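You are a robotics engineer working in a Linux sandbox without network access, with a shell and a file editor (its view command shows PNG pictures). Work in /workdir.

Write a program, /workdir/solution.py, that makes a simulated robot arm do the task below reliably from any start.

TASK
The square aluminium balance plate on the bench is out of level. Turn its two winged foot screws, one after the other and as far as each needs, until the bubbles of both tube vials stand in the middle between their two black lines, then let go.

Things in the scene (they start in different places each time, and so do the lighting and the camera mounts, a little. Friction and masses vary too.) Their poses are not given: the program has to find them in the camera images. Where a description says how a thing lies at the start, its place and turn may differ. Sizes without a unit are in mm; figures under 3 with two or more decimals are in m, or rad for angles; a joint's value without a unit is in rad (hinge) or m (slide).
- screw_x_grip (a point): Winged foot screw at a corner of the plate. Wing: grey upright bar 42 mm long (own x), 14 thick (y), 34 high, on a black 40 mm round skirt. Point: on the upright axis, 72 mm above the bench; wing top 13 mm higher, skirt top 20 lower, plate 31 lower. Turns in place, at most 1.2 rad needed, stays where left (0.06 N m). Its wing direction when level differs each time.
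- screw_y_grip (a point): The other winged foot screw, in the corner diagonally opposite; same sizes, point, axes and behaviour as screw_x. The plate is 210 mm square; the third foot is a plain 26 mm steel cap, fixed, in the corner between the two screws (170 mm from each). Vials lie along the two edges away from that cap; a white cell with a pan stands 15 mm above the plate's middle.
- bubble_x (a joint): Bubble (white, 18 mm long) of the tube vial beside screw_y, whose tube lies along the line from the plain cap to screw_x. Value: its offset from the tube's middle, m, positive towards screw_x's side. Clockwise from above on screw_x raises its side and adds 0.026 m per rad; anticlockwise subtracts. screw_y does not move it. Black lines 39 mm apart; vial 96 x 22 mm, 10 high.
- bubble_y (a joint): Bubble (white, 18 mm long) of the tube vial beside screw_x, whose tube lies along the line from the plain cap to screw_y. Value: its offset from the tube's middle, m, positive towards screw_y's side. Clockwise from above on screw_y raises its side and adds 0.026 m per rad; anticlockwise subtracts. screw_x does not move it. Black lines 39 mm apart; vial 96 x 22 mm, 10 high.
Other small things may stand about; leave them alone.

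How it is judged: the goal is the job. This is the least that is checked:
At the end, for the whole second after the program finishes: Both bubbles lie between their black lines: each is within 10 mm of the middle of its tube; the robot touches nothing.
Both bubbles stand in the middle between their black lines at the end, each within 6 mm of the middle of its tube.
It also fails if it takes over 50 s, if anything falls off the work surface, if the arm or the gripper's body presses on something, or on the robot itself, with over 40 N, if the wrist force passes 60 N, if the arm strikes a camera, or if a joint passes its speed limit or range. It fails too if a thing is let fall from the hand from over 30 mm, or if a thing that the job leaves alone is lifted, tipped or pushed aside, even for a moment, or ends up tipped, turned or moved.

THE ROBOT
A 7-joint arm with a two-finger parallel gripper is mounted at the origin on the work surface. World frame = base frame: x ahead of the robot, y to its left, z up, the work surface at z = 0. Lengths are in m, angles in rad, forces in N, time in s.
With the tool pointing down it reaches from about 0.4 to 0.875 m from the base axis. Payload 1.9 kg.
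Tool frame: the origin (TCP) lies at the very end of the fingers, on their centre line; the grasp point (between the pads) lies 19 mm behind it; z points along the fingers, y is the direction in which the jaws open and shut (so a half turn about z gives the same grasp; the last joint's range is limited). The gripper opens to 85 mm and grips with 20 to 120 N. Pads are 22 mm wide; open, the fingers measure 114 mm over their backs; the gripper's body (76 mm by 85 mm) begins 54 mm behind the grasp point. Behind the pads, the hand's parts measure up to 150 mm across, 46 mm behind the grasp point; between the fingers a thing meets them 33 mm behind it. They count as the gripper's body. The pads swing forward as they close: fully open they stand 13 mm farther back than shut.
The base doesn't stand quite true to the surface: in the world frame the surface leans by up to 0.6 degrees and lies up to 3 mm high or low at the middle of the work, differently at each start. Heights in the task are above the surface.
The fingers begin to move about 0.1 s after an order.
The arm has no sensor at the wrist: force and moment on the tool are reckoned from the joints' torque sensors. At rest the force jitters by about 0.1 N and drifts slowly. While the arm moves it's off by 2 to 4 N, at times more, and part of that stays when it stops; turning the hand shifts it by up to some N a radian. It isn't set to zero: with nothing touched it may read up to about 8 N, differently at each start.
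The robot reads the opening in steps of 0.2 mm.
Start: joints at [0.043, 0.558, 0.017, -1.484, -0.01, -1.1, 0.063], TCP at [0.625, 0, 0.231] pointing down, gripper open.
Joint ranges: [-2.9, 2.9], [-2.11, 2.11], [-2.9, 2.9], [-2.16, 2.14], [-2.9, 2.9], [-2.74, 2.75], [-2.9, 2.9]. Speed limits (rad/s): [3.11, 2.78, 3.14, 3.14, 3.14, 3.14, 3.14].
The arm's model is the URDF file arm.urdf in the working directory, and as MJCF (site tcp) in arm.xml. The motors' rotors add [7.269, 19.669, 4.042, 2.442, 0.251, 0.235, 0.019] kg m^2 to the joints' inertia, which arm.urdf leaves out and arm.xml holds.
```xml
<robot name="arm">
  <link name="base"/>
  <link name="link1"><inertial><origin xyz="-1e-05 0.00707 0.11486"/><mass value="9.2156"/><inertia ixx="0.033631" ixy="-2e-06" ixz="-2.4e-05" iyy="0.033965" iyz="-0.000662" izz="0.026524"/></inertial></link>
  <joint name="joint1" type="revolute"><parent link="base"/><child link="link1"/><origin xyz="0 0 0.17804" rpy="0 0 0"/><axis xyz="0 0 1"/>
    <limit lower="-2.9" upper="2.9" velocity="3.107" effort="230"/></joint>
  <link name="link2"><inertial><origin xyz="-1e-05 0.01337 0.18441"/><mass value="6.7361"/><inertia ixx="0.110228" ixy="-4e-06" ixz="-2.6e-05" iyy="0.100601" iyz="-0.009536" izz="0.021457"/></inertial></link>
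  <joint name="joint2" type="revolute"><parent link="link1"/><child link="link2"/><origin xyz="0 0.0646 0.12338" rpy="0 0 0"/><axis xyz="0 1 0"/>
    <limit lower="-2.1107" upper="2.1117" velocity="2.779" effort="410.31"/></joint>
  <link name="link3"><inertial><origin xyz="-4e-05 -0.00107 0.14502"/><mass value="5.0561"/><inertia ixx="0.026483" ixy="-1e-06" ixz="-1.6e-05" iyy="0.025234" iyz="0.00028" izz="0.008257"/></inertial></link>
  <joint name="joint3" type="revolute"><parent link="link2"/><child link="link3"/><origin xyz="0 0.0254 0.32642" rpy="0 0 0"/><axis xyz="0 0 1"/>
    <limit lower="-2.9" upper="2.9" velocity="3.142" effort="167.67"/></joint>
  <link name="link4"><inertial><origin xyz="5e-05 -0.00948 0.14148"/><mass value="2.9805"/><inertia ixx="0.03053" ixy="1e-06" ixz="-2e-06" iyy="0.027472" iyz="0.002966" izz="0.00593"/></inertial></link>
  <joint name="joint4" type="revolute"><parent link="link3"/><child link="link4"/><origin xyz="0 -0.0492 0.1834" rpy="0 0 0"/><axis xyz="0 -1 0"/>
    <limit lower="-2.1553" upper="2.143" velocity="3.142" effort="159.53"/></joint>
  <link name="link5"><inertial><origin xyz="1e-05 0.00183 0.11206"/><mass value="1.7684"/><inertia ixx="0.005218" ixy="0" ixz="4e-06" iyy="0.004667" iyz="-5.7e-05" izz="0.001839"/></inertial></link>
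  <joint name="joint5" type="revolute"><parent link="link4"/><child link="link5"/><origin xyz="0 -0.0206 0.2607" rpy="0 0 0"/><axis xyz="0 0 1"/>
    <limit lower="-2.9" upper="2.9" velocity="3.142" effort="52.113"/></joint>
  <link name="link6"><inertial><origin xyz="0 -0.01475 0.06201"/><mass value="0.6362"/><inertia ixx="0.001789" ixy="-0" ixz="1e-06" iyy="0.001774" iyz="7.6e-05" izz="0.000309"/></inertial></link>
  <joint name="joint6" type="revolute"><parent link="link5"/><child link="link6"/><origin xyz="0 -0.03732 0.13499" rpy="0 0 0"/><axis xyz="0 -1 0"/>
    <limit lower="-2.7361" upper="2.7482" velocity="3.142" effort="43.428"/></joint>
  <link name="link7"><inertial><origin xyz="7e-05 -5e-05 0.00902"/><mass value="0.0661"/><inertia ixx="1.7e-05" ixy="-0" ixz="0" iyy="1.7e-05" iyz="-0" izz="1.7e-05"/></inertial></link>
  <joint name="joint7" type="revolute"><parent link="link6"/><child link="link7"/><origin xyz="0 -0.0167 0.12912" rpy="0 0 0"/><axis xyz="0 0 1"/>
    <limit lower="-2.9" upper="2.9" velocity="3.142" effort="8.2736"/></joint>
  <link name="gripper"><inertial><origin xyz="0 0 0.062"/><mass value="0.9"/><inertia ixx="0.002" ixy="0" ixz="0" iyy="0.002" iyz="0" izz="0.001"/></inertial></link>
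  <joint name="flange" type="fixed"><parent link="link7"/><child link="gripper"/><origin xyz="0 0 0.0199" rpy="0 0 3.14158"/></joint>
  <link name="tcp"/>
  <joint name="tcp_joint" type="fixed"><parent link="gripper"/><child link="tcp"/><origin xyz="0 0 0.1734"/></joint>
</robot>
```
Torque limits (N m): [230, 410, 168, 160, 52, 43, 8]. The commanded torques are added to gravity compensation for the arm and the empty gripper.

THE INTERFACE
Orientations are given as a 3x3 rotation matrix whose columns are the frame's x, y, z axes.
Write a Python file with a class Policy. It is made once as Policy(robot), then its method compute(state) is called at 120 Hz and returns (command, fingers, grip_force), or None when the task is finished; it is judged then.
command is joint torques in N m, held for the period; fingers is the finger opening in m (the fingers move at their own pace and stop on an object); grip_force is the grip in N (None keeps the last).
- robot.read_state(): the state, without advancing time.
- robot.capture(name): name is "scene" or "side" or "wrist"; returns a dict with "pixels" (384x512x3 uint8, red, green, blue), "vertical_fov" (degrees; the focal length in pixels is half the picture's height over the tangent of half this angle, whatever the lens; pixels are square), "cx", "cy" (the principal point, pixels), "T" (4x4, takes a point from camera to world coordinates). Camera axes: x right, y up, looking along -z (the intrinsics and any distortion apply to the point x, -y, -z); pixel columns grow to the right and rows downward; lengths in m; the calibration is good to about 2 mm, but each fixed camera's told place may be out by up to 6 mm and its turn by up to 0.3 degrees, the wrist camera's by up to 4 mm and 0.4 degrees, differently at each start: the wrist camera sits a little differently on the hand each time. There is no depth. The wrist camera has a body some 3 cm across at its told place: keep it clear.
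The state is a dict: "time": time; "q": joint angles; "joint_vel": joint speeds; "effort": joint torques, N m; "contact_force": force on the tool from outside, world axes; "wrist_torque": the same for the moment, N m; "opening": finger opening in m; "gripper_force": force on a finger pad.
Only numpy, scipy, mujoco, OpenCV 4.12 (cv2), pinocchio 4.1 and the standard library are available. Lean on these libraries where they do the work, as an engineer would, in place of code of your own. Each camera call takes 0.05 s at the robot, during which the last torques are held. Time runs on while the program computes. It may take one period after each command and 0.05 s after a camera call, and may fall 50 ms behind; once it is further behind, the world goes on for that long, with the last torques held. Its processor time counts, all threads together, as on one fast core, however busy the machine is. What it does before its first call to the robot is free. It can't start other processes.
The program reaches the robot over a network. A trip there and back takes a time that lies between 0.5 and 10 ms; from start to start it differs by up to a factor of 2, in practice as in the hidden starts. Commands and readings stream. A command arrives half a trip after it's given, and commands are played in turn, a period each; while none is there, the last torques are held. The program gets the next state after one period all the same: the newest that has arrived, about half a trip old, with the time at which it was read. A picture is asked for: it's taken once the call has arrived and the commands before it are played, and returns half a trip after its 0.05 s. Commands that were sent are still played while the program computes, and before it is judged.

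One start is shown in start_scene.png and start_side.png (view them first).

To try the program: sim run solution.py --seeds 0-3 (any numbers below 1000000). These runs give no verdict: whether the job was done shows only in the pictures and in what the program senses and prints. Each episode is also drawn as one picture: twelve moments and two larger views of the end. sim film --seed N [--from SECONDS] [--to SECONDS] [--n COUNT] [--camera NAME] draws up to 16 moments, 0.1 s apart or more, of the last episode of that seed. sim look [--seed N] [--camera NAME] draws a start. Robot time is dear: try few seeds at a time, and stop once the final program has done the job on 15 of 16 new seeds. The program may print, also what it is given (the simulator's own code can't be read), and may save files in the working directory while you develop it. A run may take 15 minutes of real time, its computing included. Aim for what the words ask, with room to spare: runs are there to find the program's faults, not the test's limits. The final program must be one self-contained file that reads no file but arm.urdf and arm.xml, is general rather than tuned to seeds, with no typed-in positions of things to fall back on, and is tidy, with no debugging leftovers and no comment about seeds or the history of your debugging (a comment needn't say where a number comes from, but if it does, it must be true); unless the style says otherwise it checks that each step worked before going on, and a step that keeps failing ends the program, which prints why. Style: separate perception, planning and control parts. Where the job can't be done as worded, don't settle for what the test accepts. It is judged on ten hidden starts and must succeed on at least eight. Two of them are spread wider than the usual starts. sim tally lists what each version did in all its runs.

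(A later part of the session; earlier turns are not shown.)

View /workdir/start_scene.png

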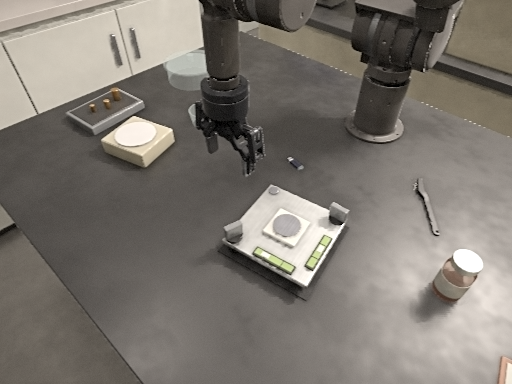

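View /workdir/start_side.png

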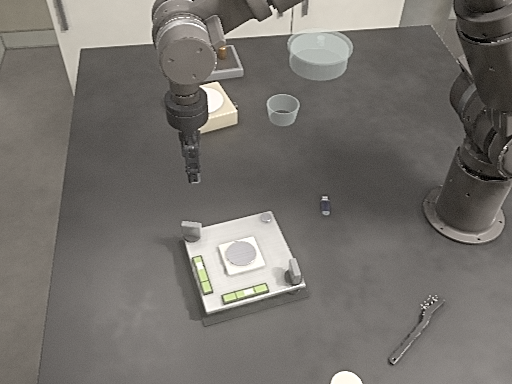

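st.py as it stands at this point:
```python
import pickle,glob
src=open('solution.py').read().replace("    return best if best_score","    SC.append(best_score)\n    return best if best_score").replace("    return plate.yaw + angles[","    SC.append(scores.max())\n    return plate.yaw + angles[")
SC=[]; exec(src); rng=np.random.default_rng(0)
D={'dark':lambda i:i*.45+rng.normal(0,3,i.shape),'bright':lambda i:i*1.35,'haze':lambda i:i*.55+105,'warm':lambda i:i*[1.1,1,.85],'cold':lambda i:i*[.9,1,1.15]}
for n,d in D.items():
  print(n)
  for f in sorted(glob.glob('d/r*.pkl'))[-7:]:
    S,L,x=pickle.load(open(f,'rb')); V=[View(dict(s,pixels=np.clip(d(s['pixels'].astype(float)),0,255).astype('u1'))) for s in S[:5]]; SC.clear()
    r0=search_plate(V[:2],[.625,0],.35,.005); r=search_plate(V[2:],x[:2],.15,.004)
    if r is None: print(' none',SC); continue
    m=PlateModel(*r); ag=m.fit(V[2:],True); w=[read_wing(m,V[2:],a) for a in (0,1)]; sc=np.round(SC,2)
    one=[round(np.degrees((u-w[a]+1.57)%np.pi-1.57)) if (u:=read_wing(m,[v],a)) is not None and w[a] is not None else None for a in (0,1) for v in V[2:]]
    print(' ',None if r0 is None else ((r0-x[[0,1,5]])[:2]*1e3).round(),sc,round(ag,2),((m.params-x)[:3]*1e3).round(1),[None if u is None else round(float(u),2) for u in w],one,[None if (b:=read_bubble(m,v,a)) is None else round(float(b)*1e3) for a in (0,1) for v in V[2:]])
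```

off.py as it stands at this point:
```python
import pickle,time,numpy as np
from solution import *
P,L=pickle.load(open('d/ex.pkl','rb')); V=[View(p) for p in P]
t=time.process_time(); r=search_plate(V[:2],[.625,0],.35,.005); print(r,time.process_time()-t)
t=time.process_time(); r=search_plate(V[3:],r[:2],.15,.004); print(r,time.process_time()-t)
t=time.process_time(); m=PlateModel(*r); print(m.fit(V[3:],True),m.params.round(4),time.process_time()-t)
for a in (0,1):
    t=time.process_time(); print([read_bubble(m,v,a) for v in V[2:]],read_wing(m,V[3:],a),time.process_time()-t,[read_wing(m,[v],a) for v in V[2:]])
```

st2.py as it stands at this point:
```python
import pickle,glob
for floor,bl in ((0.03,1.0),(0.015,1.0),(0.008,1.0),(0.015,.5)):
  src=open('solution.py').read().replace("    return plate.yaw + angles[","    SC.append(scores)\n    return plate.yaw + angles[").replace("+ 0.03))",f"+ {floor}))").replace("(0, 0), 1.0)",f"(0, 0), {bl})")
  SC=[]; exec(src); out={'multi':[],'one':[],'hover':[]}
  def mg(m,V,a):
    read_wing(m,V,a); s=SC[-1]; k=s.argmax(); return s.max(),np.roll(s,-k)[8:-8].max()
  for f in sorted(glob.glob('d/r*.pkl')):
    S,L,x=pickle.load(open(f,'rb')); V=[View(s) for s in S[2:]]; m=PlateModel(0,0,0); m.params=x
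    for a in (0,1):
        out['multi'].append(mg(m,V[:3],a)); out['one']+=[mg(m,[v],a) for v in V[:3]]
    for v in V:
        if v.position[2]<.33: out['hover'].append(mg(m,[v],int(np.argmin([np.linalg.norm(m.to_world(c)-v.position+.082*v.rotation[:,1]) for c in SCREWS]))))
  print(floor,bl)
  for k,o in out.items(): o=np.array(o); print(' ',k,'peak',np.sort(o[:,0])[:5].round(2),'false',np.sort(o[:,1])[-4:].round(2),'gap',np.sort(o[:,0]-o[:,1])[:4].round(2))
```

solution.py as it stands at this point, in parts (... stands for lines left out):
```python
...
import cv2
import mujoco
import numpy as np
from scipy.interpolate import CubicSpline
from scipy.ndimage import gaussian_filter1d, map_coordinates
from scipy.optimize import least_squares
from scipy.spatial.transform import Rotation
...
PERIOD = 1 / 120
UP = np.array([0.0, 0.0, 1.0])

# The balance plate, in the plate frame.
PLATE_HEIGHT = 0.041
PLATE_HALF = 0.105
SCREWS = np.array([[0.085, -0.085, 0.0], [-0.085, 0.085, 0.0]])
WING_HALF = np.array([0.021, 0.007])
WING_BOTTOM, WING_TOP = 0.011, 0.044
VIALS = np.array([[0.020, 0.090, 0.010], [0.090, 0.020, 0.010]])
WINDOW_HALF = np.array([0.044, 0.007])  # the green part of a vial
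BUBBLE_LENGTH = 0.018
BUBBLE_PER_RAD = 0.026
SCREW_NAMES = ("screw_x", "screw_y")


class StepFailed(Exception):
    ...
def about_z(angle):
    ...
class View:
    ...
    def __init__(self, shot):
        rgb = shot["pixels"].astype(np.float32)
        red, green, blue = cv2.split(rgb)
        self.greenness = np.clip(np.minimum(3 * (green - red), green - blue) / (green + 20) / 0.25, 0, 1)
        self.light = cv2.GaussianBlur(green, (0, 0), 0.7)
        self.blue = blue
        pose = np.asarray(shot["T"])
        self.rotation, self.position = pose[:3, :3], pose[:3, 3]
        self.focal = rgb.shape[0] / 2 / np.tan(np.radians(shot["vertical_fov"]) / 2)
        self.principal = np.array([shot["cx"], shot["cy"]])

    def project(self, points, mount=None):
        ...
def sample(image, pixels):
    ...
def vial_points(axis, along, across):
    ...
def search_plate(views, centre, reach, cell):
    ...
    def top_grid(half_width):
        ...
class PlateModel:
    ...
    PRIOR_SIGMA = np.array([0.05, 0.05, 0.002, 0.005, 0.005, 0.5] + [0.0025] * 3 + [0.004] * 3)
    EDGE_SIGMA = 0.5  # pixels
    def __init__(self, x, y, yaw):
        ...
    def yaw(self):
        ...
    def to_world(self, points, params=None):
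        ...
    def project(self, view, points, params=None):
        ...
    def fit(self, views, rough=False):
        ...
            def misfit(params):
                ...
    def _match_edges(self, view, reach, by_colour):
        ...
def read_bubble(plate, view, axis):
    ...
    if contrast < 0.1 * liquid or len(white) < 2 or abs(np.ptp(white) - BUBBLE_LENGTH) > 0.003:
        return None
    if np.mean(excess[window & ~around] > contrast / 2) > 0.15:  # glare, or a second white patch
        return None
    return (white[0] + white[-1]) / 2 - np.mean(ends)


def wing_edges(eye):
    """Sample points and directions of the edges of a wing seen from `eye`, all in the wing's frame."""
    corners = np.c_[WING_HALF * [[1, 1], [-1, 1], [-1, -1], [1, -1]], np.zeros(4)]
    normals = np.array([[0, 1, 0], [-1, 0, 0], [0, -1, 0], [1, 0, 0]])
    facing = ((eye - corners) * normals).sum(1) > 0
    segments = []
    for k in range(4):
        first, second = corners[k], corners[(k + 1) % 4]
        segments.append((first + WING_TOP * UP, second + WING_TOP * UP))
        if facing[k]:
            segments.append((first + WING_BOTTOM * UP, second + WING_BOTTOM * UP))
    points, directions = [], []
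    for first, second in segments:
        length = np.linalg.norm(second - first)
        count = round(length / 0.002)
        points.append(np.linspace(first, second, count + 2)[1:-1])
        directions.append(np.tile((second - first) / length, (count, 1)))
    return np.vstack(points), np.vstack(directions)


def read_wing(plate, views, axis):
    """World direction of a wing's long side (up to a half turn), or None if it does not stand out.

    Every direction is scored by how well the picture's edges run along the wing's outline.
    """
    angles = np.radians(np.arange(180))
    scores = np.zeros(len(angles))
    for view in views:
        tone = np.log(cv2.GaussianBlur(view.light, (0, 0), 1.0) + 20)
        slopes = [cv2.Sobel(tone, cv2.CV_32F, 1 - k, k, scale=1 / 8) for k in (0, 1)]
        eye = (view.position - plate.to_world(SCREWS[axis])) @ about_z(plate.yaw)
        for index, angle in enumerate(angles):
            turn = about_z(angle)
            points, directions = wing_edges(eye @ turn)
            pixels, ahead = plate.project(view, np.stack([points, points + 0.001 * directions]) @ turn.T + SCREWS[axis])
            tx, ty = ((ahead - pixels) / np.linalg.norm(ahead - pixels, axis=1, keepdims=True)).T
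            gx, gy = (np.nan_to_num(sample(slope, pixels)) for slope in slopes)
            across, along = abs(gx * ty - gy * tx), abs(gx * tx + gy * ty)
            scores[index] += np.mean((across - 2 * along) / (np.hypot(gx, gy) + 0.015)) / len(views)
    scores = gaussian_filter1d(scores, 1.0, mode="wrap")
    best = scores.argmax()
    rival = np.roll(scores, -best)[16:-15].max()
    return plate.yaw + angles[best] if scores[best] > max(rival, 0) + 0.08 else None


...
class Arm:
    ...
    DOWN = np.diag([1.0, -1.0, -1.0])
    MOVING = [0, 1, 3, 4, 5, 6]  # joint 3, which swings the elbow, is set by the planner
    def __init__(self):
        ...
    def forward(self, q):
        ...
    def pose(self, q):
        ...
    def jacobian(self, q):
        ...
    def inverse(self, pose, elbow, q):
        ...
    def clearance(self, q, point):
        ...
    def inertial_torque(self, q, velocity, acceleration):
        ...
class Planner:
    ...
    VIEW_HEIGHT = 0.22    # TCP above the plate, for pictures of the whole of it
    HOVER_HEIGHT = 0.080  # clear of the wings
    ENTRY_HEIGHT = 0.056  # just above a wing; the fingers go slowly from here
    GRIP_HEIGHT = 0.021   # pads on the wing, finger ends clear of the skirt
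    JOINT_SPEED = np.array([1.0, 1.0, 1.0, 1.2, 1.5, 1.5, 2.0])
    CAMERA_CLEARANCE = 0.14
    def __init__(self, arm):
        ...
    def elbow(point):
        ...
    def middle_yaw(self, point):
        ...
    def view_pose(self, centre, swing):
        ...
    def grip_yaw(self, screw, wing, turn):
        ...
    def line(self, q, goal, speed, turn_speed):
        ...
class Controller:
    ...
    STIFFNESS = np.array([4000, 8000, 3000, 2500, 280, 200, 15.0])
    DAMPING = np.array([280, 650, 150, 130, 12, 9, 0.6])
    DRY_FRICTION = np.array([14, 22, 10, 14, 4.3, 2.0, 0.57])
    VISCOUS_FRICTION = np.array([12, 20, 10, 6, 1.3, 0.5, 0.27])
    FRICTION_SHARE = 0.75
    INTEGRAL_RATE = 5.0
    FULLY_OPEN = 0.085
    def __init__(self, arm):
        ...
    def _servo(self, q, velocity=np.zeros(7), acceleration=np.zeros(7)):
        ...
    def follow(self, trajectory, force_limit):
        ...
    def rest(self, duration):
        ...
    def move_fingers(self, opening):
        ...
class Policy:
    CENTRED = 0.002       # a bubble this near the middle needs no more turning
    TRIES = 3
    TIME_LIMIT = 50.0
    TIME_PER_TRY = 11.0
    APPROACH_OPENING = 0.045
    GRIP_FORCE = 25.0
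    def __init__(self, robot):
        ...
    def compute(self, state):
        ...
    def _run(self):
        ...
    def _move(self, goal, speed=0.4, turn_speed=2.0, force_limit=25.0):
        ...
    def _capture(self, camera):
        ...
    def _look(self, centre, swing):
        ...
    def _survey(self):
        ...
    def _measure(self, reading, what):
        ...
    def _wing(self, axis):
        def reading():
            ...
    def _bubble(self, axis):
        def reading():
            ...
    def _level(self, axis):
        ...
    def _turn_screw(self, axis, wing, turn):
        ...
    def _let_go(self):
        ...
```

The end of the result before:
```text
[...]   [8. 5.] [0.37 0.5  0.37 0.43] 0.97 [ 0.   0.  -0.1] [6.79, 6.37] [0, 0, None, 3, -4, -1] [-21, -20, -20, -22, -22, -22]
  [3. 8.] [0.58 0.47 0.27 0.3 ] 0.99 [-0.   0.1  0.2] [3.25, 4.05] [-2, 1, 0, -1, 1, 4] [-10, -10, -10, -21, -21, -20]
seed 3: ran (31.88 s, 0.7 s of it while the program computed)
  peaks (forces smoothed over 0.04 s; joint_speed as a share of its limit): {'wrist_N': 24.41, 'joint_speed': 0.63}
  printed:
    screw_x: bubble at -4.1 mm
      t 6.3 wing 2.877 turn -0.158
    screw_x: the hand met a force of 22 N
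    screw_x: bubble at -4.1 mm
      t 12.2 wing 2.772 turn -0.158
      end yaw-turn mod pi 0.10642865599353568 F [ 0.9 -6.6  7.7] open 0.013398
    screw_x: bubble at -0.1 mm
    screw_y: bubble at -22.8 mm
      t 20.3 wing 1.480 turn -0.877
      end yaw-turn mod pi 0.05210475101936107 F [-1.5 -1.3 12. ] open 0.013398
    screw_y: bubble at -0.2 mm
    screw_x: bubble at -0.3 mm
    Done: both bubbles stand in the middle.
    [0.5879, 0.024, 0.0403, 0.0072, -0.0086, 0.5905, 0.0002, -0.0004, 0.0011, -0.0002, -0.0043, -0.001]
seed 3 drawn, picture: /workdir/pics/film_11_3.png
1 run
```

```bash
cd /workdir; python - <<'E'
s=open('solution.py').read()
a="        red, green, blue = cv2.split(rgb)\n"
s=s.replace(a,"        coarse = rgb[::4, ::4] + 1\n        rgb /= np.median(coarse / coarse[..., 1:2], axis=(0, 1))  # white balance: most of the picture is grey\n"+a)
open('solution.py','w').write(s)
E
python st.py | tail -16; cat > w.py <<'E'
import pickle,glob
from solution import *
S,L,x=pickle.load(open(sorted(glob.glob('d/r*.pkl'))[4],'rb')); m=PlateModel(0,0,0); m.params=x; print(x); rows=[]
V=[View(s) for s in S[2:5]]
for ax in (0,1):
  w=read_wing(m,V,ax); row=[]
  for s,v in zip(S[2:5],V):
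    R=about_z(w-m.yaw); eye=(v.position-m.to_world(SCREWS[ax]))@about_z(w); p,_=wing_edges(eye); uv=m.project(v,p@R.T+SCREWS[ax])
    c=uv.mean(0).astype(int); P=np.pad(s['pixels'],((80,80),(80,80),(0,0))); im=cv2.resize(P[c[1]+30:c[1]+130,c[0]+30:c[0]+130,::-1],None,fx=5,fy=5,interpolation=cv2.INTER_CUBIC)
    for u in (uv-c+50.5)*5: cv2.circle(im,tuple(u.astype(int).tolist()),1,(0,0,255))
    row.append(im)
  rows.append(np.hstack(row))
cv2.imwrite('m.png',np.vstack(rows))
E
python w.py
```

View /workdir/m.png

```text
warm
  [ 8. 18.] [0.78 0.86 0.31 0.38] 1.0 [ 0.1 -0.2 -0.8] [6.04, 7.03] [0, 1, None, 0, 0, None] [-4, -4, -4, -22, -22, -22]
  [-1.  7.] [0.83 0.86 0.34 0.36] 1.0 [ 0.  -0.1 -1.8] [7.06, 6.35] [-1, 0, 4, -2, 0, 0] [-25, -25, -24, -25, -25, -25]
  [ 1. -3.] [0.52 0.84 0.27 0.  ] 0.99 [-0.2  0.3 -0.8] [2.31, None] [None, 0, 0, None, None, None] [-18, -19, -19, -28, -27, -27]
  [8. 4.] [0.66 0.8  0.3  0.33] 0.99 [-0.  0. -0.] [4.78, 4.15] [0, 2, -2, 0, 0, 0] [10, 10, 10, -27, -26, -26]
  [8. 5.] [0.57 0.76 0.38 0.43] 0.97 [ 0.   0.  -0.1] [6.79, 6.37] [0, 0, None, 3, -4, -1] [-21, -20, -20, -22, -22, -22]
  [3. 8.] [0.84 0.73 0.27 0.31] 1.0 [0.1 0.1 0.2] [3.25, 4.05] [-2, 1, 0, 0, 1, 4] [-10, -10, -10, -21, -21, -20]
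  [2. 6.] [0.82 0.87 0.45 0.37] 1.0 [-0.  -0.   0.1] [2.89, 1.52] [1, -1, -1, 1, -3, 1] [-4, -4, -4, -23, -23, -23]
cold
  [ 8. 13.] [0.76 0.85 0.35 0.39] 1.0 [ 0.   0.1 -0.2] [6.05, 7.03] [-1, 0, 7, 0, 0, None] [-4, -4, -4, -22, -22, -22]
  [-1.  7.] [0.76 0.83 0.37 0.37] 1.0 [ 0.  -0.1 -0.9] [7.06, 6.35] [-1, 0, 1, -2, 0, 0] [-25, -25, -24, -25, -25, -25]
  [ 1. -3.] [ 0.41  0.83  0.27 -0.  ] 1.0 [-0.3  0.4 -0.9] [2.31, None] [None, 0, 0, None, None, None] [-18, -19, -19, -28, -27, -27]
  [8. 4.] [0.55 0.79 0.29 0.33] 0.99 [-0. -0. -0.] [4.8, 4.15] [-1, 1, -3, 0, 0, 0] [10, 10, 10, -27, -26, -26]
  [8. 5.] [0.42 0.75 0.38 0.42] 0.98 [ 0.  -0.  -0.1] [6.79, 6.37] [0, 0, None, 3, -5, -1] [-21, -20, -20, -22, -22, -22]
  [3. 8.] [0.83 0.71 0.27 0.32] 1.0 [0.1 0.1 0.3] [3.25, 4.05] [-2, 1, 0, 0, 1, 1] [-10, -10, -10, -21, -21, -20]
  [2. 6.] [0.82 0.87 0.25 0.21] 1.0 [ 0.   0.2 -1. ] [2.88, 1.46] [None, 0, -1, None, 3, 0] [-4, -4, -4, -22, -23, -23]
[5.24286940e-01 8.77444788e-02 4.02191991e-02 3.76170245e-03
 1.13693937e-02 1.95391533e+00 2.42171175e-03 2.88776948e-04
 1.53006830e-03 5.45052298e-04 1.68881784e-03 8.23662988e-04]
```

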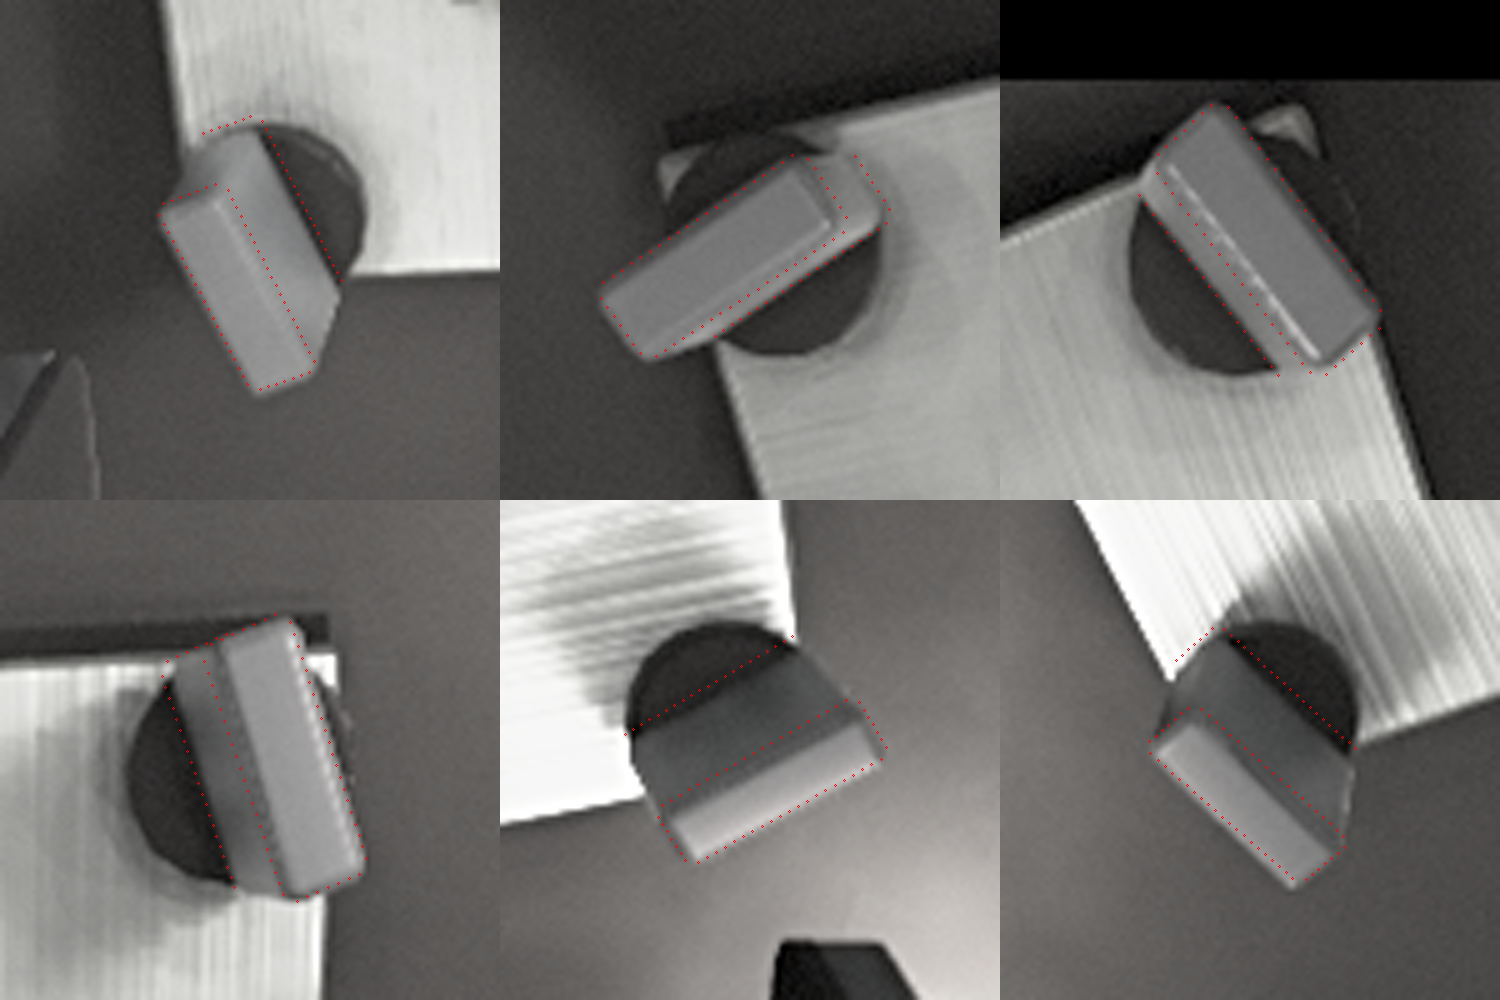

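```bash
cd /workdir; python - <<'E'
s=open('solution.py').read()
a=s.index("def wing_edges"); b=s.index("    scores = gaussian_filter1d(scores")
s=s[:a]+'''def wing_edges(eye):
    """The edges of a wing that can be seen from `eye`, as pairs of end points, all in the wing's frame."""
    corners = np.c_[(WING_HALF - WING_ROUNDING) * [[1, 1], [-1, 1], [-1, -1], [1, -1]], np.zeros(4)]
    sides = np.stack([corners, np.roll(corners, -1, axis=0)], axis=1)
    facing = ((eye - corners) * [[0, 1, 0], [-1, 0, 0], [0, -1, 0], [1, 0, 0]]).sum(1) > 0
    return np.vstack([sides + (WING_TOP - WING_ROUNDING) * UP, sides[facing] + WING_BOTTOM * UP])


def read_wing(plate, views, axis):
    """World direction of a wing's long side (up to a half turn), or None if it does not stand out.

    Every direction is scored by how well the picture's edges run along the wing's outline.
    """
    angles = np.radians(np.arange(180))
    shares, shifts = np.linspace(0.1, 0.9, 12)[:, None], np.array([-1.5, 0, 1.5])[:, None, None, None]
    scores = np.zeros(len(angles))
    for view in views:
        tone = np.log(cv2.GaussianBlur(view.light, (0, 0), 1.0) + 20)
        slopes = [cv2.Sobel(tone, cv2.CV_32F, 1 - k, k, scale=1 / 8) for k in (0, 1)]
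        eye = (view.position - plate.to_world(SCREWS[axis])) @ about_z(plate.yaw)
        for index, angle in enumerate(angles):
            turn = about_z(angle)
            ends = plate.project(view, wing_edges(eye @ turn) @ turn.T + SCREWS[axis])
            first, span = ends[:, :1], ends[:, 1:] - ends[:, :1]
            length = np.linalg.norm(span, axis=-1)
            normal = span[..., ::-1] * [1, -1] / length[..., None]
            gx, gy = (np.nan_to_num(sample(slope, first + shares * span + shifts * normal)) for slope in slopes)
            across = abs(gx * normal[..., 0] + gy * normal[..., 1])
            along = abs(gx * normal[..., 1] - gy * normal[..., 0])
            edge_scores = np.mean((across - 2 * along) / (np.hypot(gx, gy) + 0.015), axis=-1).max(0)
            scores[index] += np.average(edge_scores, weights=length[:, 0]) / len(views)
'''+s[b:]
s=s.replace("WING_BOTTOM, WING_TOP = 0.011, 0.044\n","WING_BOTTOM, WING_TOP = 0.011, 0.044\nWING_ROUNDING = 0.0007  # how far the rounded edges lie inside the wing's box\n")
open('solution.py','w').write(s)
s=open('st2.py').read().replace("((0.03,1.0),(0.015,1.0),(0.008,1.0),(0.015,.5))","((0.03,1.0),)").replace("[8:-8]","[16:-15]").replace("+ 0.03))","zzz")
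open('st2.py','w').write(s)
E
python st2.py; python st.py | cut -c1-150 | sed -n '9,40p'; python off.py
```

```text
0.03 1.0
  multi peak [0.56 0.57 0.57 0.58 0.58] false [0.19 0.2  0.22 0.22] gap [0.43 0.43 0.44 0.45]
  one peak [0.35 0.5  0.51 0.51 0.52] false [0.23 0.25 0.25 0.33] gap [0.34 0.36 0.38 0.38]
  hover peak [0.44 0.45 0.45 0.46 0.47] false [0.06 0.06 0.06 0.08] gap [0.39 0.42 0.45 0.46]
bright
  [ 8. 23.] [0.54 0.67 0.7  0.7 ] 1.0 [-0.   0.2 -0.1] [6.05, 7.03] [-1, 0, 0, -1, 0, 1] [-4, -4, -4, -22, -22, -22]
  [4. 7.] [0.52 0.79 0.6  0.62] 1.0 [-0.   0.  -0.4] [7.06, 6.36] [-1, 0, 3, 0, 0, -1] [-25, -25, -24, -25, -25, -25]
  [ 1. -3.] [0.41 0.89 0.51 0.3 ] 1.0 [-0.3  0.3 -0.9] [2.31, 2.29] [1, -1, 0, 0, -11, 0] [-18, -19, -19, -28, -27, -27]
  [8. 9.] [0.44 0.73 0.66 0.58] 1.0 [0.1 0.  0.1] [4.75, 4.15] [1, 0, -1, -1, 0, 0] [10, 10, 10, -27, -26, -26]
  [ 8. -0.] [0.43 0.54 0.57 0.68] 1.0 [-0.1  0.1  0.3] [6.79, 6.37] [0, 0, 1, 0, -1, -1] [-21, -21, -20, -22, -22, None]
  [ 3. 13.] [0.57 0.66 0.61 0.57] 1.0 [0.2 0.1 0.3] [3.25, 4.05] [0, 0, 1, 0, 0, 0] [-10, -10, -10, -21, -21, -21]
  [ 2. 11.] [0.53 0.72 0.67 0.68] 1.0 [-0.  -0.1  0.2] [2.88, 1.53] [0, 0, -1, 1, -1, 0] [-4, -4, -4, -23, -23, -23]
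haze
  [ 8. 13.] [0.43 0.44 0.59 0.6 ] 1.0 [-0.  0.  0.] [6.05, 7.03] [-1, 0, 0, -1, 0, 1] [-4, -4, -4, -22, -22, -22]
  [-1.  2.] [0.45 0.4  0.5  0.5 ] 0.99 [ 0.  0. -0.] [7.06, 6.36] [-1, -1, 3, 0, 1, -1] [-25, -25, -25, -25, -25, -25]
  [ 1. -3.] [0.28 0.41 0.49 0.49] 1.0 [ 0.  -0.   0.1] [2.29, 2.29] [0, -1, 1, 0, -2, 0] [-19, -19, -19, -28, -27, -27]
  [3. 4.] [0.36 0.39 0.54 0.48] 0.99 [-0. -0. -0.] [4.75, 4.15] [1, 0, -1, -1, 0, 0] [10, 11, 10, -27, -26, -26]
  [8. 5.] [0.31 0.39 0.49 0.57] 0.98 [ 0.  -0.  -0.1] [6.79, 6.35] [0, 0, 1, 1, 0, 0] [-21, -21, -20, -22, -22, -22]
  [3. 8.] [0.43 0.35 0.49 0.47] 1.0 [0.1 0.1 0.2] [3.25, 4.05] [0, 0, 1, 0, 0, 0] [-10, -10, -10, -21, -21, -20]
  [2. 1.] [0.45 0.44 0.56 0.55] 1.0 [ 0.  -0.   0.1] [2.88, 1.53] [0, 0, -1, 1, 0, 0] [-4, -4, -4, -23, -23, -23]
warm
  [ 8. 18.] [0.78 0.86 0.62 0.63] 1.0 [ 0.1 -0.2 -0.8] [6.05, 7.01] [-1, 0, -1, 0, 1, -1] [-4, -4, -4, -22, -22, -22]
  [-1.  7.] [0.83 0.86 0.54 0.6 ] 1.0 [ 0.  -0.1 -1.8] [7.06, 6.36] [-1, 0, 2, 0, 1, -1] [-25, -25, -24, -25, -25, -25]
  [ 1. -3.] [0.52 0.84 0.51 0.3 ] 0.99 [-0.2  0.3 -0.8] [2.31, 2.29] [1, -1, 0, -1, -12, 0] [-18, -19, -19, -28, -27, -27]
  [8. 4.] [0.66 0.8  0.66 0.58] 0.99 [-0.  0. -0.] [4.75, 4.15] [1, 0, -1, -1, 0, 0] [10, 10, 10, -27, -26, -26]
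  [8. 5.] [0.57 0.76 0.57 0.67] 0.97 [ 0.   0.  -0.1] [6.79, 6.35] [0, 0, 1, 1, 0, 0] [-21, -20, -20, -22, -22, -22]
  [3. 8.] [0.84 0.73 0.6  0.57] 1.0 [0.1 0.1 0.2] [3.25, 4.05] [0, -1, 0, 0, 0, 0] [-10, -10, -10, -21, -21, -20]
  [2. 6.] [0.82 0.87 0.66 0.67] 1.0 [-0.  -0.   0.1] [2.88, 1.53] [0, 0, -1, 1, -1, 0] [-4, -4, -4, -23, -23, -23]
cold
  [ 8. 13.] [0.76 0.85 0.67 0.67] 1.0 [ 0.   0.1 -0.2] [6.05, 7.03] [-1, 1, 0, -1, 0, 1] [-4, -4, -4, -22, -22, -22]
  [-1.  7.] [0.76 0.83 0.56 0.6 ] 1.0 [ 0.  -0.1 -0.9] [7.06, 6.36] [-1, -1, 2, 0, 1, -1] [-25, -25, -24, -25, -25, -25]
  [ 1. -3.] [0.41 0.83 0.51 0.27] 1.0 [-0.3  0.4 -0.9] [2.31, 2.27] [1, -1, 0, 0, -11, 1] [-18, -19, -19, -28, -27, -27]
  [8. 4.] [0.55 0.79 0.66 0.58] 0.99 [-0. -0. -0.] [4.75, 4.15] [1, 0, -1, -1, 0, 0] [10, 10, 10, -27, -26, -26]
  [8. 5.] [0.42 0.75 0.57 0.67] 0.98 [ 0.  -0.  -0.1] [6.79, 6.35] [0, 0, 1, 1, 0, 0] [-21, -20, -20, -22, -22, -22]
  [3. 8.] [0.83 0.71 0.6  0.57] 1.0 [0.1 0.1 0.3] [3.25, 4.05] [0, -1, 0, 0, 1, 0] [-10, -10, -10, -21, -21, -20]
  [2. 6.] [0.82 0.87 0.6  0.6 ] 1.0 [ 0.   0.2 -1. ] [2.88, 1.52] [0, 0, -1, -1, 0, 0] [-4, -4, -4, -22, -23, -23]
[0.635      0.125      3.14159265] 0.18166865999999993
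[0.631      0.121      3.14159265] 0.14479032399999991
0.9824561403508771 [ 6.3220e-01  1.1750e-01  3.9900e-02 -7.0000e-04  6.8000e-03  3.1435e+00
  3.4000e-03  3.0000e-04  2.0000e-03  2.5000e-03 -2.2000e-03  0.0000e+00] 0.05284770900000013
[np.float64(-0.009600000000000003), np.float64(-0.0098), np.float64(-0.010000000000000004), np.float64(-0.01)] 3.2656396687793827 0.09043157600000007 [np.float64(3.230733083739496), np.float64(3.2481863762594396), np.float64(3.2481863762594396), np.float64(3.3005462538192694)]
[np.float64(-0.021200000000000004), np.float64(-0.0208), np.float64(-0.020499999999999997), np.float64(-0.0211)] 4.0684911246967745 0.0889590360000001 [np.float64(4.051037832176831), np.float64(4.051037832176831), np.float64(4.051037832176831), np.float64(4.0684911246967745)]
```

```bash
cd /workdir; sed -i 's/max(rival, 0) + 0.08/max(rival, 0) + 0.12/' solution.py; awk 'length>120' solution.py; sim run solution.py --seeds 100-105
```

```text
seed 100: ran (23.04 s, 0.57 s of it while the program computed)
  peaks (forces smoothed over 0.04 s; joint_speed as a share of its limit): {'wrist_N': 8.71, 'joint_speed': 0.62}
  printed:
    screw_x: bubble at +8.1 mm
    screw_x: bubble at +0.4 mm
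    screw_y: bubble at -23.0 mm
    screw_y: bubble at +0.9 mm
    screw_x: bubble at +0.6 mm
    Done: both bubbles stand in the middle.
seed 101: ran (17.7 s, 0.43 s of it while the program computed)
  peaks (forces smoothed over 0.04 s; joint_speed as a share of its limit): {'wrist_N': 18.77, 'joint_speed': 0.62}
  printed:
    screw_x: bubble at -1.8 mm
    screw_y: bubble at -29.2 mm
    screw_y: bubble at -0.1 mm
    screw_x: bubble at -1.6 mm
    Done: both bubbles stand in the middle.
seed 102: ran (29.32 s, 0.58 s of it while the program computed)
  peaks (forces smoothed over 0.04 s; joint_speed as a share of its limit): {'wrist_N': 17.35, 'joint_speed': 0.62}
  printed:
    screw_x: bubble at +16.9 mm
    screw_x: bubble at -0.9 mm
    screw_y: bubble at -23.6 mm
    screw_y: bubble at +0.6 mm
    screw_x: bubble at -0.3 mm
    Done: both bubbles stand in the middle.
seed 103: ran (25.68 s, 0.57 s of it while the program computed)
  peaks (forces smoothed over 0.04 s; joint_speed as a share of its limit): {'wrist_N': 8.6, 'joint_speed': 0.62}
  printed:
    screw_x: bubble at -3.4 mm
    screw_x: bubble at +1.2 mm
    screw_y: bubble at -18.4 mm
    screw_y: bubble at +0.3 mm
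    screw_x: bubble at +1.2 mm
    Done: both bubbles stand in the middle.
seed 104: ran (24.2 s, 0.56 s of it while the program computed)
  peaks (forces smoothed over 0.04 s; joint_speed as a share of its limit): {'wrist_N': 9.05, 'joint_speed': 0.62}
  printed:
    screw_x: bubble at +15.8 mm
    screw_x: bubble at +0.1 mm
    screw_y: bubble at -20.1 mm
    screw_y: bubble at -0.7 mm
    screw_x: bubble at +0.2 mm
    Done: both bubbles stand in the middle.
seed 105: ran (25.32 s, 0.57 s of it while the program computed)
  peaks (forces smoothed over 0.04 s; joint_speed as a share of its limit): {'wrist_N': 11.26, 'joint_speed': 0.62}
  printed:
    screw_x: bubble at -17.9 mm
    screw_x: bubble at -0.3 mm
    screw_y: bubble at -26.6 mm
    screw_y: bubble at -0.5 mm
    screw_x: bubble at -0.2 mm
    Done: both bubbles stand in the middle.
seed 100 drawn, picture: /workdir/pics/film_17_100.png
seed 101 drawn, picture: /workdir/pics/film_17_101.png
seed 102 drawn, picture: /workdir/pics/film_17_102.png
seed 103 drawn, picture: /workdir/pics/film_17_103.png
seed 104 drawn, picture: /workdir/pics/film_17_104.png
seed 105 drawn, picture: /workdir/pics/film_17_105.png
6 run
```

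```bash
cd /workdir; sim run solution.py --seeds 106-115 | grep -v drawn; python -c "
import cv2,numpy as np,glob
ims=[cv2.imread(glob.glob(f'pics/film_*_{s}.png')[0])[675:1050,60:540] for s in range(100,116)]
cv2.imwrite('m.png',np.vstack([np.hstack(ims[i:i+4]) for i in range(0,16,4)]))"; sim tally
```

View /workdir/m.png

```text
seed 106: ran (29.64 s, 0.61 s of it while the program computed)
  peaks (forces smoothed over 0.04 s; joint_speed as a share of its limit): {'wrist_N': 19.29, 'joint_speed': 0.62}
  printed:
    screw_x: bubble at +28.6 mm
    screw_x: bubble at -0.2 mm
    screw_y: bubble at -28.0 mm
    screw_y: bubble at +0.4 mm
    screw_x: bubble at -0.1 mm
    Done: both bubbles stand in the middle.
seed 107: ran (23.4 s, 0.58 s of it while the program computed)
  peaks (forces smoothed over 0.04 s; joint_speed as a share of its limit): {'wrist_N': 13.42, 'joint_speed': 0.62}
  printed:
    screw_x: bubble at -27.7 mm
    screw_x: bubble at -0.0 mm
    screw_y: bubble at -28.5 mm
    screw_y: bubble at -0.1 mm
    screw_x: bubble at +0.3 mm
    Done: both bubbles stand in the middle.
seed 108: ran (23.22 s, 0.57 s of it while the program computed)
  peaks (forces smoothed over 0.04 s; joint_speed as a share of its limit): {'wrist_N': 19.24, 'joint_speed': 0.62}
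  printed:
    screw_x: bubble at -5.3 mm
    screw_x: bubble at -0.2 mm
    screw_y: bubble at -28.8 mm
    screw_y: bubble at +0.4 mm
    screw_x: bubble at -0.2 mm
    Done: both bubbles stand in the middle.
seed 109: ran (25.13 s, 0.57 s of it while the program computed)
  peaks (forces smoothed over 0.04 s; joint_speed as a share of its limit): {'wrist_N': 10.34, 'joint_speed': 0.62}
  printed:
    screw_x: bubble at +9.9 mm
    screw_x: bubble at -0.1 mm
    screw_y: bubble at -27.6 mm
    screw_y: bubble at +0.2 mm
    screw_x: bubble at -0.2 mm
    Done: both bubbles stand in the middle.
seed 110: ran (23.79 s, 0.58 s of it while the program computed)
  peaks (forces smoothed over 0.04 s; joint_speed as a share of its limit): {'wrist_N': 16.41, 'joint_speed': 0.62}
  printed:
    screw_x: bubble at -26.2 mm
    screw_x: bubble at +0.1 mm
    screw_y: bubble at -22.8 mm
    screw_y: bubble at +0.5 mm
    screw_x: bubble at +0.0 mm
    Done: both bubbles stand in the middle.
seed 111: ran (24.27 s, 0.57 s of it while the program computed)
  peaks (forces smoothed over 0.04 s; joint_speed as a share of its limit): {'wrist_N': 20.82, 'joint_speed': 0.62}
  printed:
    screw_x: bubble at -25.4 mm
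    screw_x: bubble at +0.1 mm
    screw_y: bubble at -24.7 mm
    screw_y: bubble at -0.1 mm
    screw_x: bubble at +0.3 mm
    Done: both bubbles stand in the middle.
seed 112: ran (30.17 s, 0.57 s of it while the program computed)
  peaks (forces smoothed over 0.04 s; joint_speed as a share of its limit): {'wrist_N': 20.78, 'joint_speed': 0.63}
  printed:
    screw_x: bubble at +28.1 mm
    screw_x: bubble at +0.4 mm
    screw_y: bubble at -20.8 mm
    screw_y: bubble at +0.3 mm
    screw_x: bubble at +0.3 mm
    Done: both bubbles stand in the middle.
seed 113: ran (26.12 s, 0.56 s of it while the program computed)
  peaks (forces smoothed over 0.04 s; joint_speed as a share of its limit): {'wrist_N': 9.79, 'joint_speed': 0.62}
  printed:
    screw_x: bubble at -13.1 mm
    screw_x: bubble at -0.0 mm
    screw_y: bubble at -27.8 mm
    screw_y: bubble at -0.1 mm
    screw_x: bubble at +0.2 mm
    Done: both bubbles stand in the middle.
seed 114: ran (24.33 s, 0.6 s of it while the program computed)
  peaks (forces smoothed over 0.04 s; joint_speed as a share of its limit): {'wrist_N': 12.74, 'joint_speed': 0.62}
  printed:
    screw_x: bubble at +3.7 mm
    screw_x: bubble at -0.3 mm
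    screw_y: bubble at -28.0 mm
    screw_y: bubble at +0.1 mm
    screw_x: bubble at -0.3 mm
    Done: both bubbles stand in the middle.
seed 115: ran (25.72 s, 0.57 s of it while the program computed)
  peaks (forces smoothed over 0.04 s; joint_speed as a share of its limit): {'wrist_N': 11.43, 'joint_speed': 0.62}
  printed:
    screw_x: bubble at -2.2 mm
    screw_x: bubble at -0.6 mm
    screw_y: bubble at -28.4 mm
    screw_y: bubble at +0.1 mm
    screw_x: bubble at -0.1 mm
    Done: both bubbles stand in the middle.
10 run
version 1, ex.py: 1 runs, on seeds 1; peak wrist force 1 N, highest fall 0 mm, largest shift of a thing to be left alone 0 mm
version 2, dev.py: 2 runs, on seeds 1-2; peak wrist force 13 N, highest fall 0 mm, largest shift of a thing to be left alone 0 mm
version 3, dev.py: 5 runs, on seeds 2,8,11,13,16; peak wrist force 19 N, highest fall 0 mm, largest shift of a thing to be left alone 0 mm
version 4, fault.py: 2 runs, on seeds 1,3; peak wrist force 62 N, highest fall 0 mm, largest shift of a thing to be left alone 0 mm
version 5, fault.py: 1 runs, on seeds 3; peak wrist force 24 N, highest fall 0 mm, largest shift of a thing to be left alone 0 mm
version 6, solution.py as it stands: 16 runs, on seeds 100-115; peak wrist force 21 N, highest fall 0 mm, largest shift of a thing to be left alone 0 mm
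```

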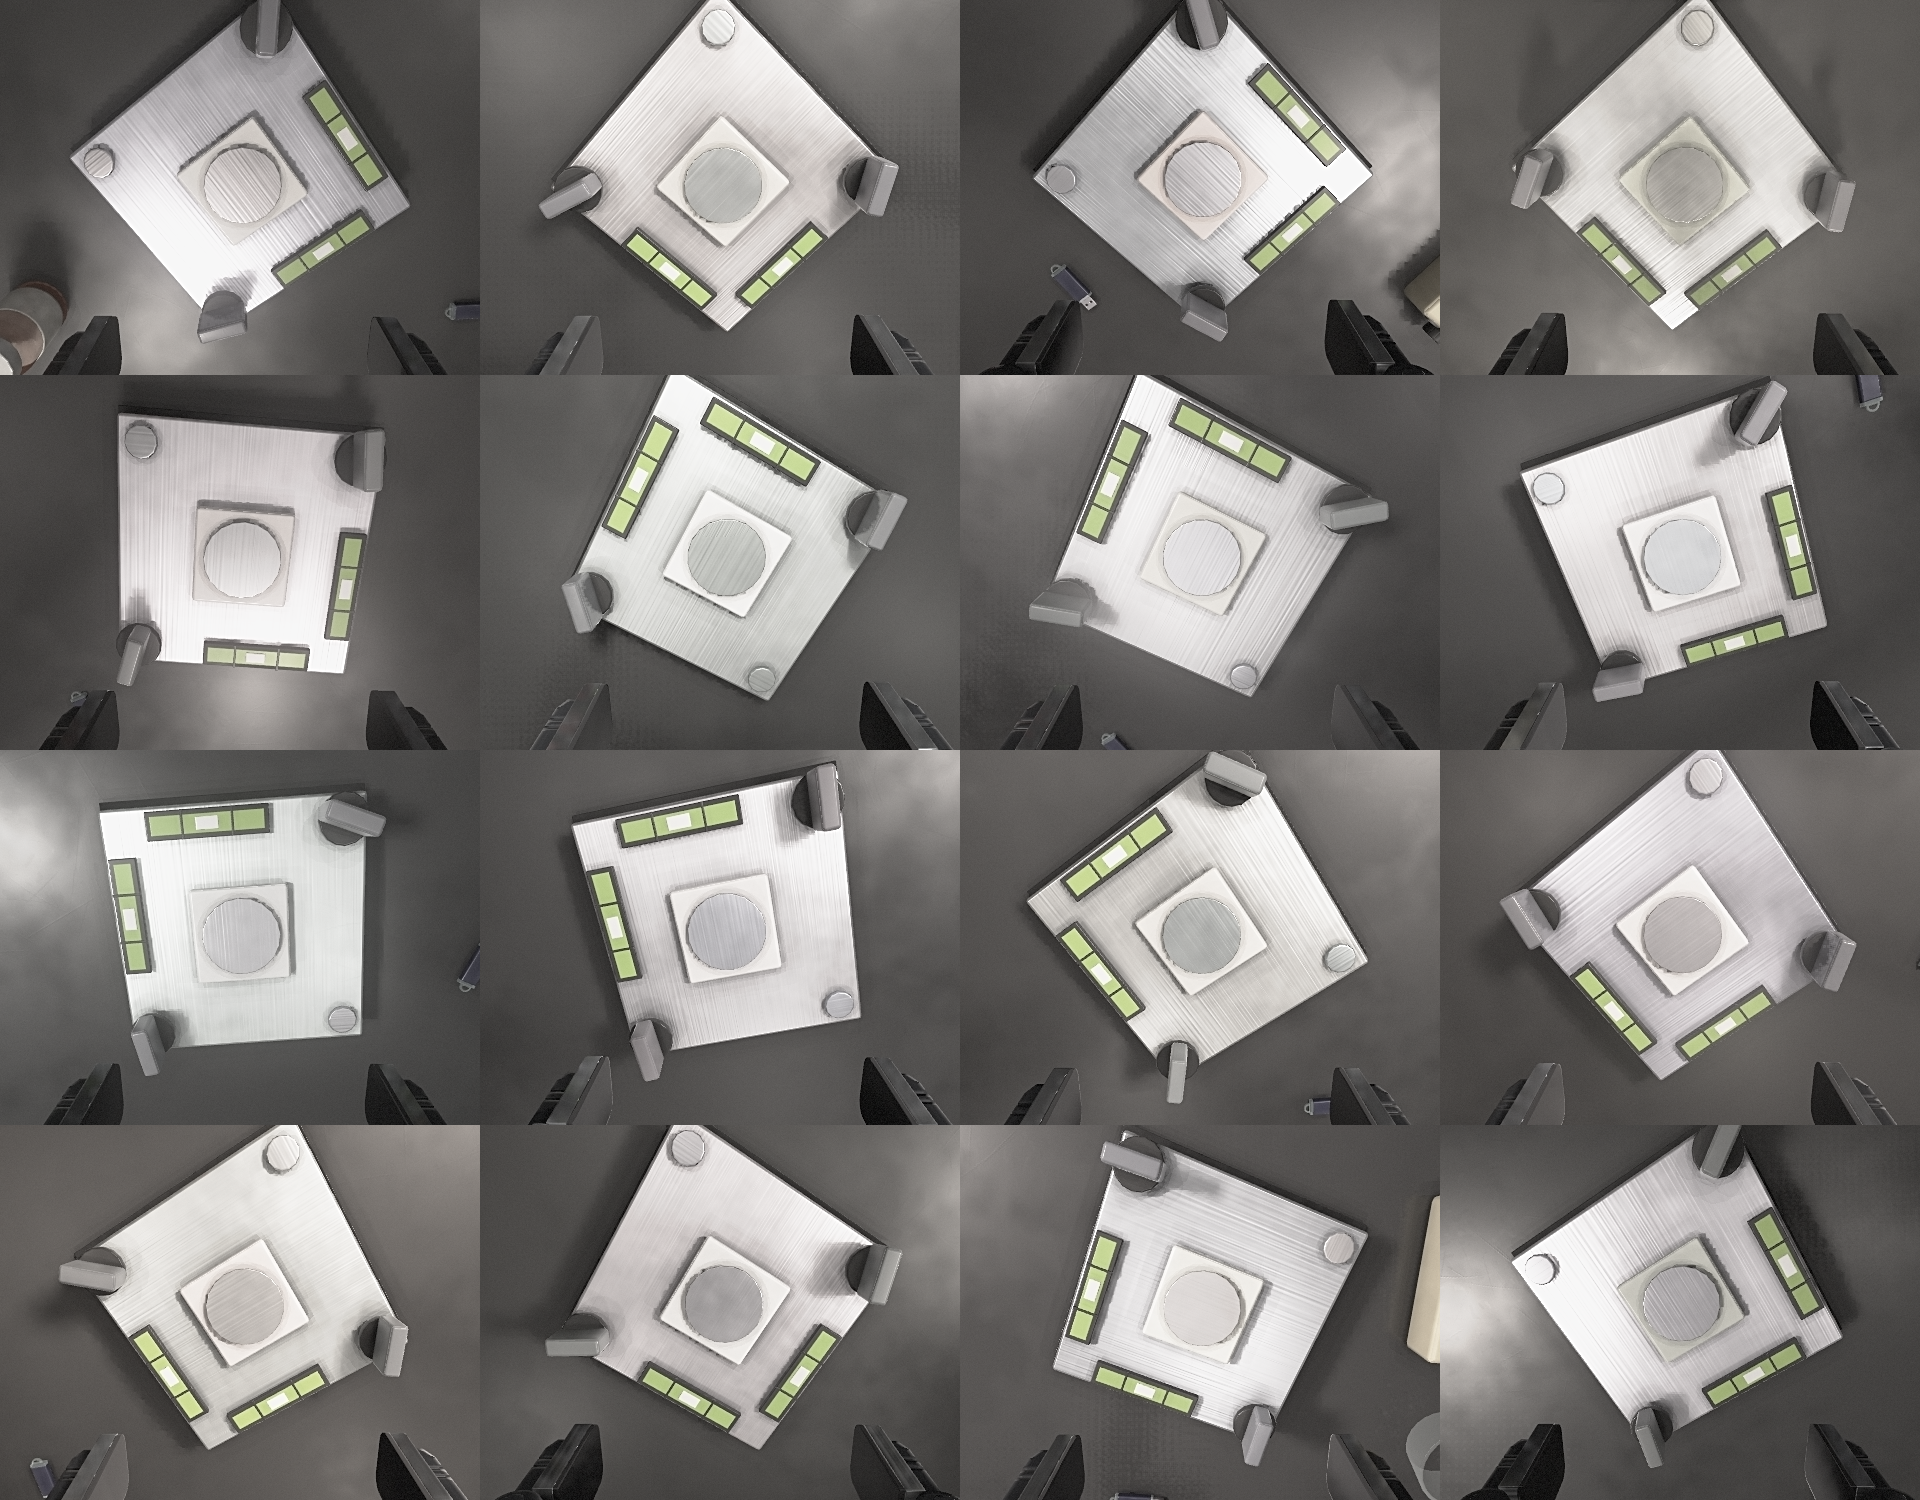

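```bash
cd /workdir; rm -rf an*.py ex.py dev.py devtail.py fault.py off.py ov.py pl.py r2.py reach.py st.py st2.py w.py m.png p.png d __pycache__; grep -niE "seed|debug|pickle|open\(" solution.py; wc -l solution.py; ls
```

```text
573 solution.py
arm.urdf
arm.xml
pics
solution.py
start_scene.png
start_side.png
```

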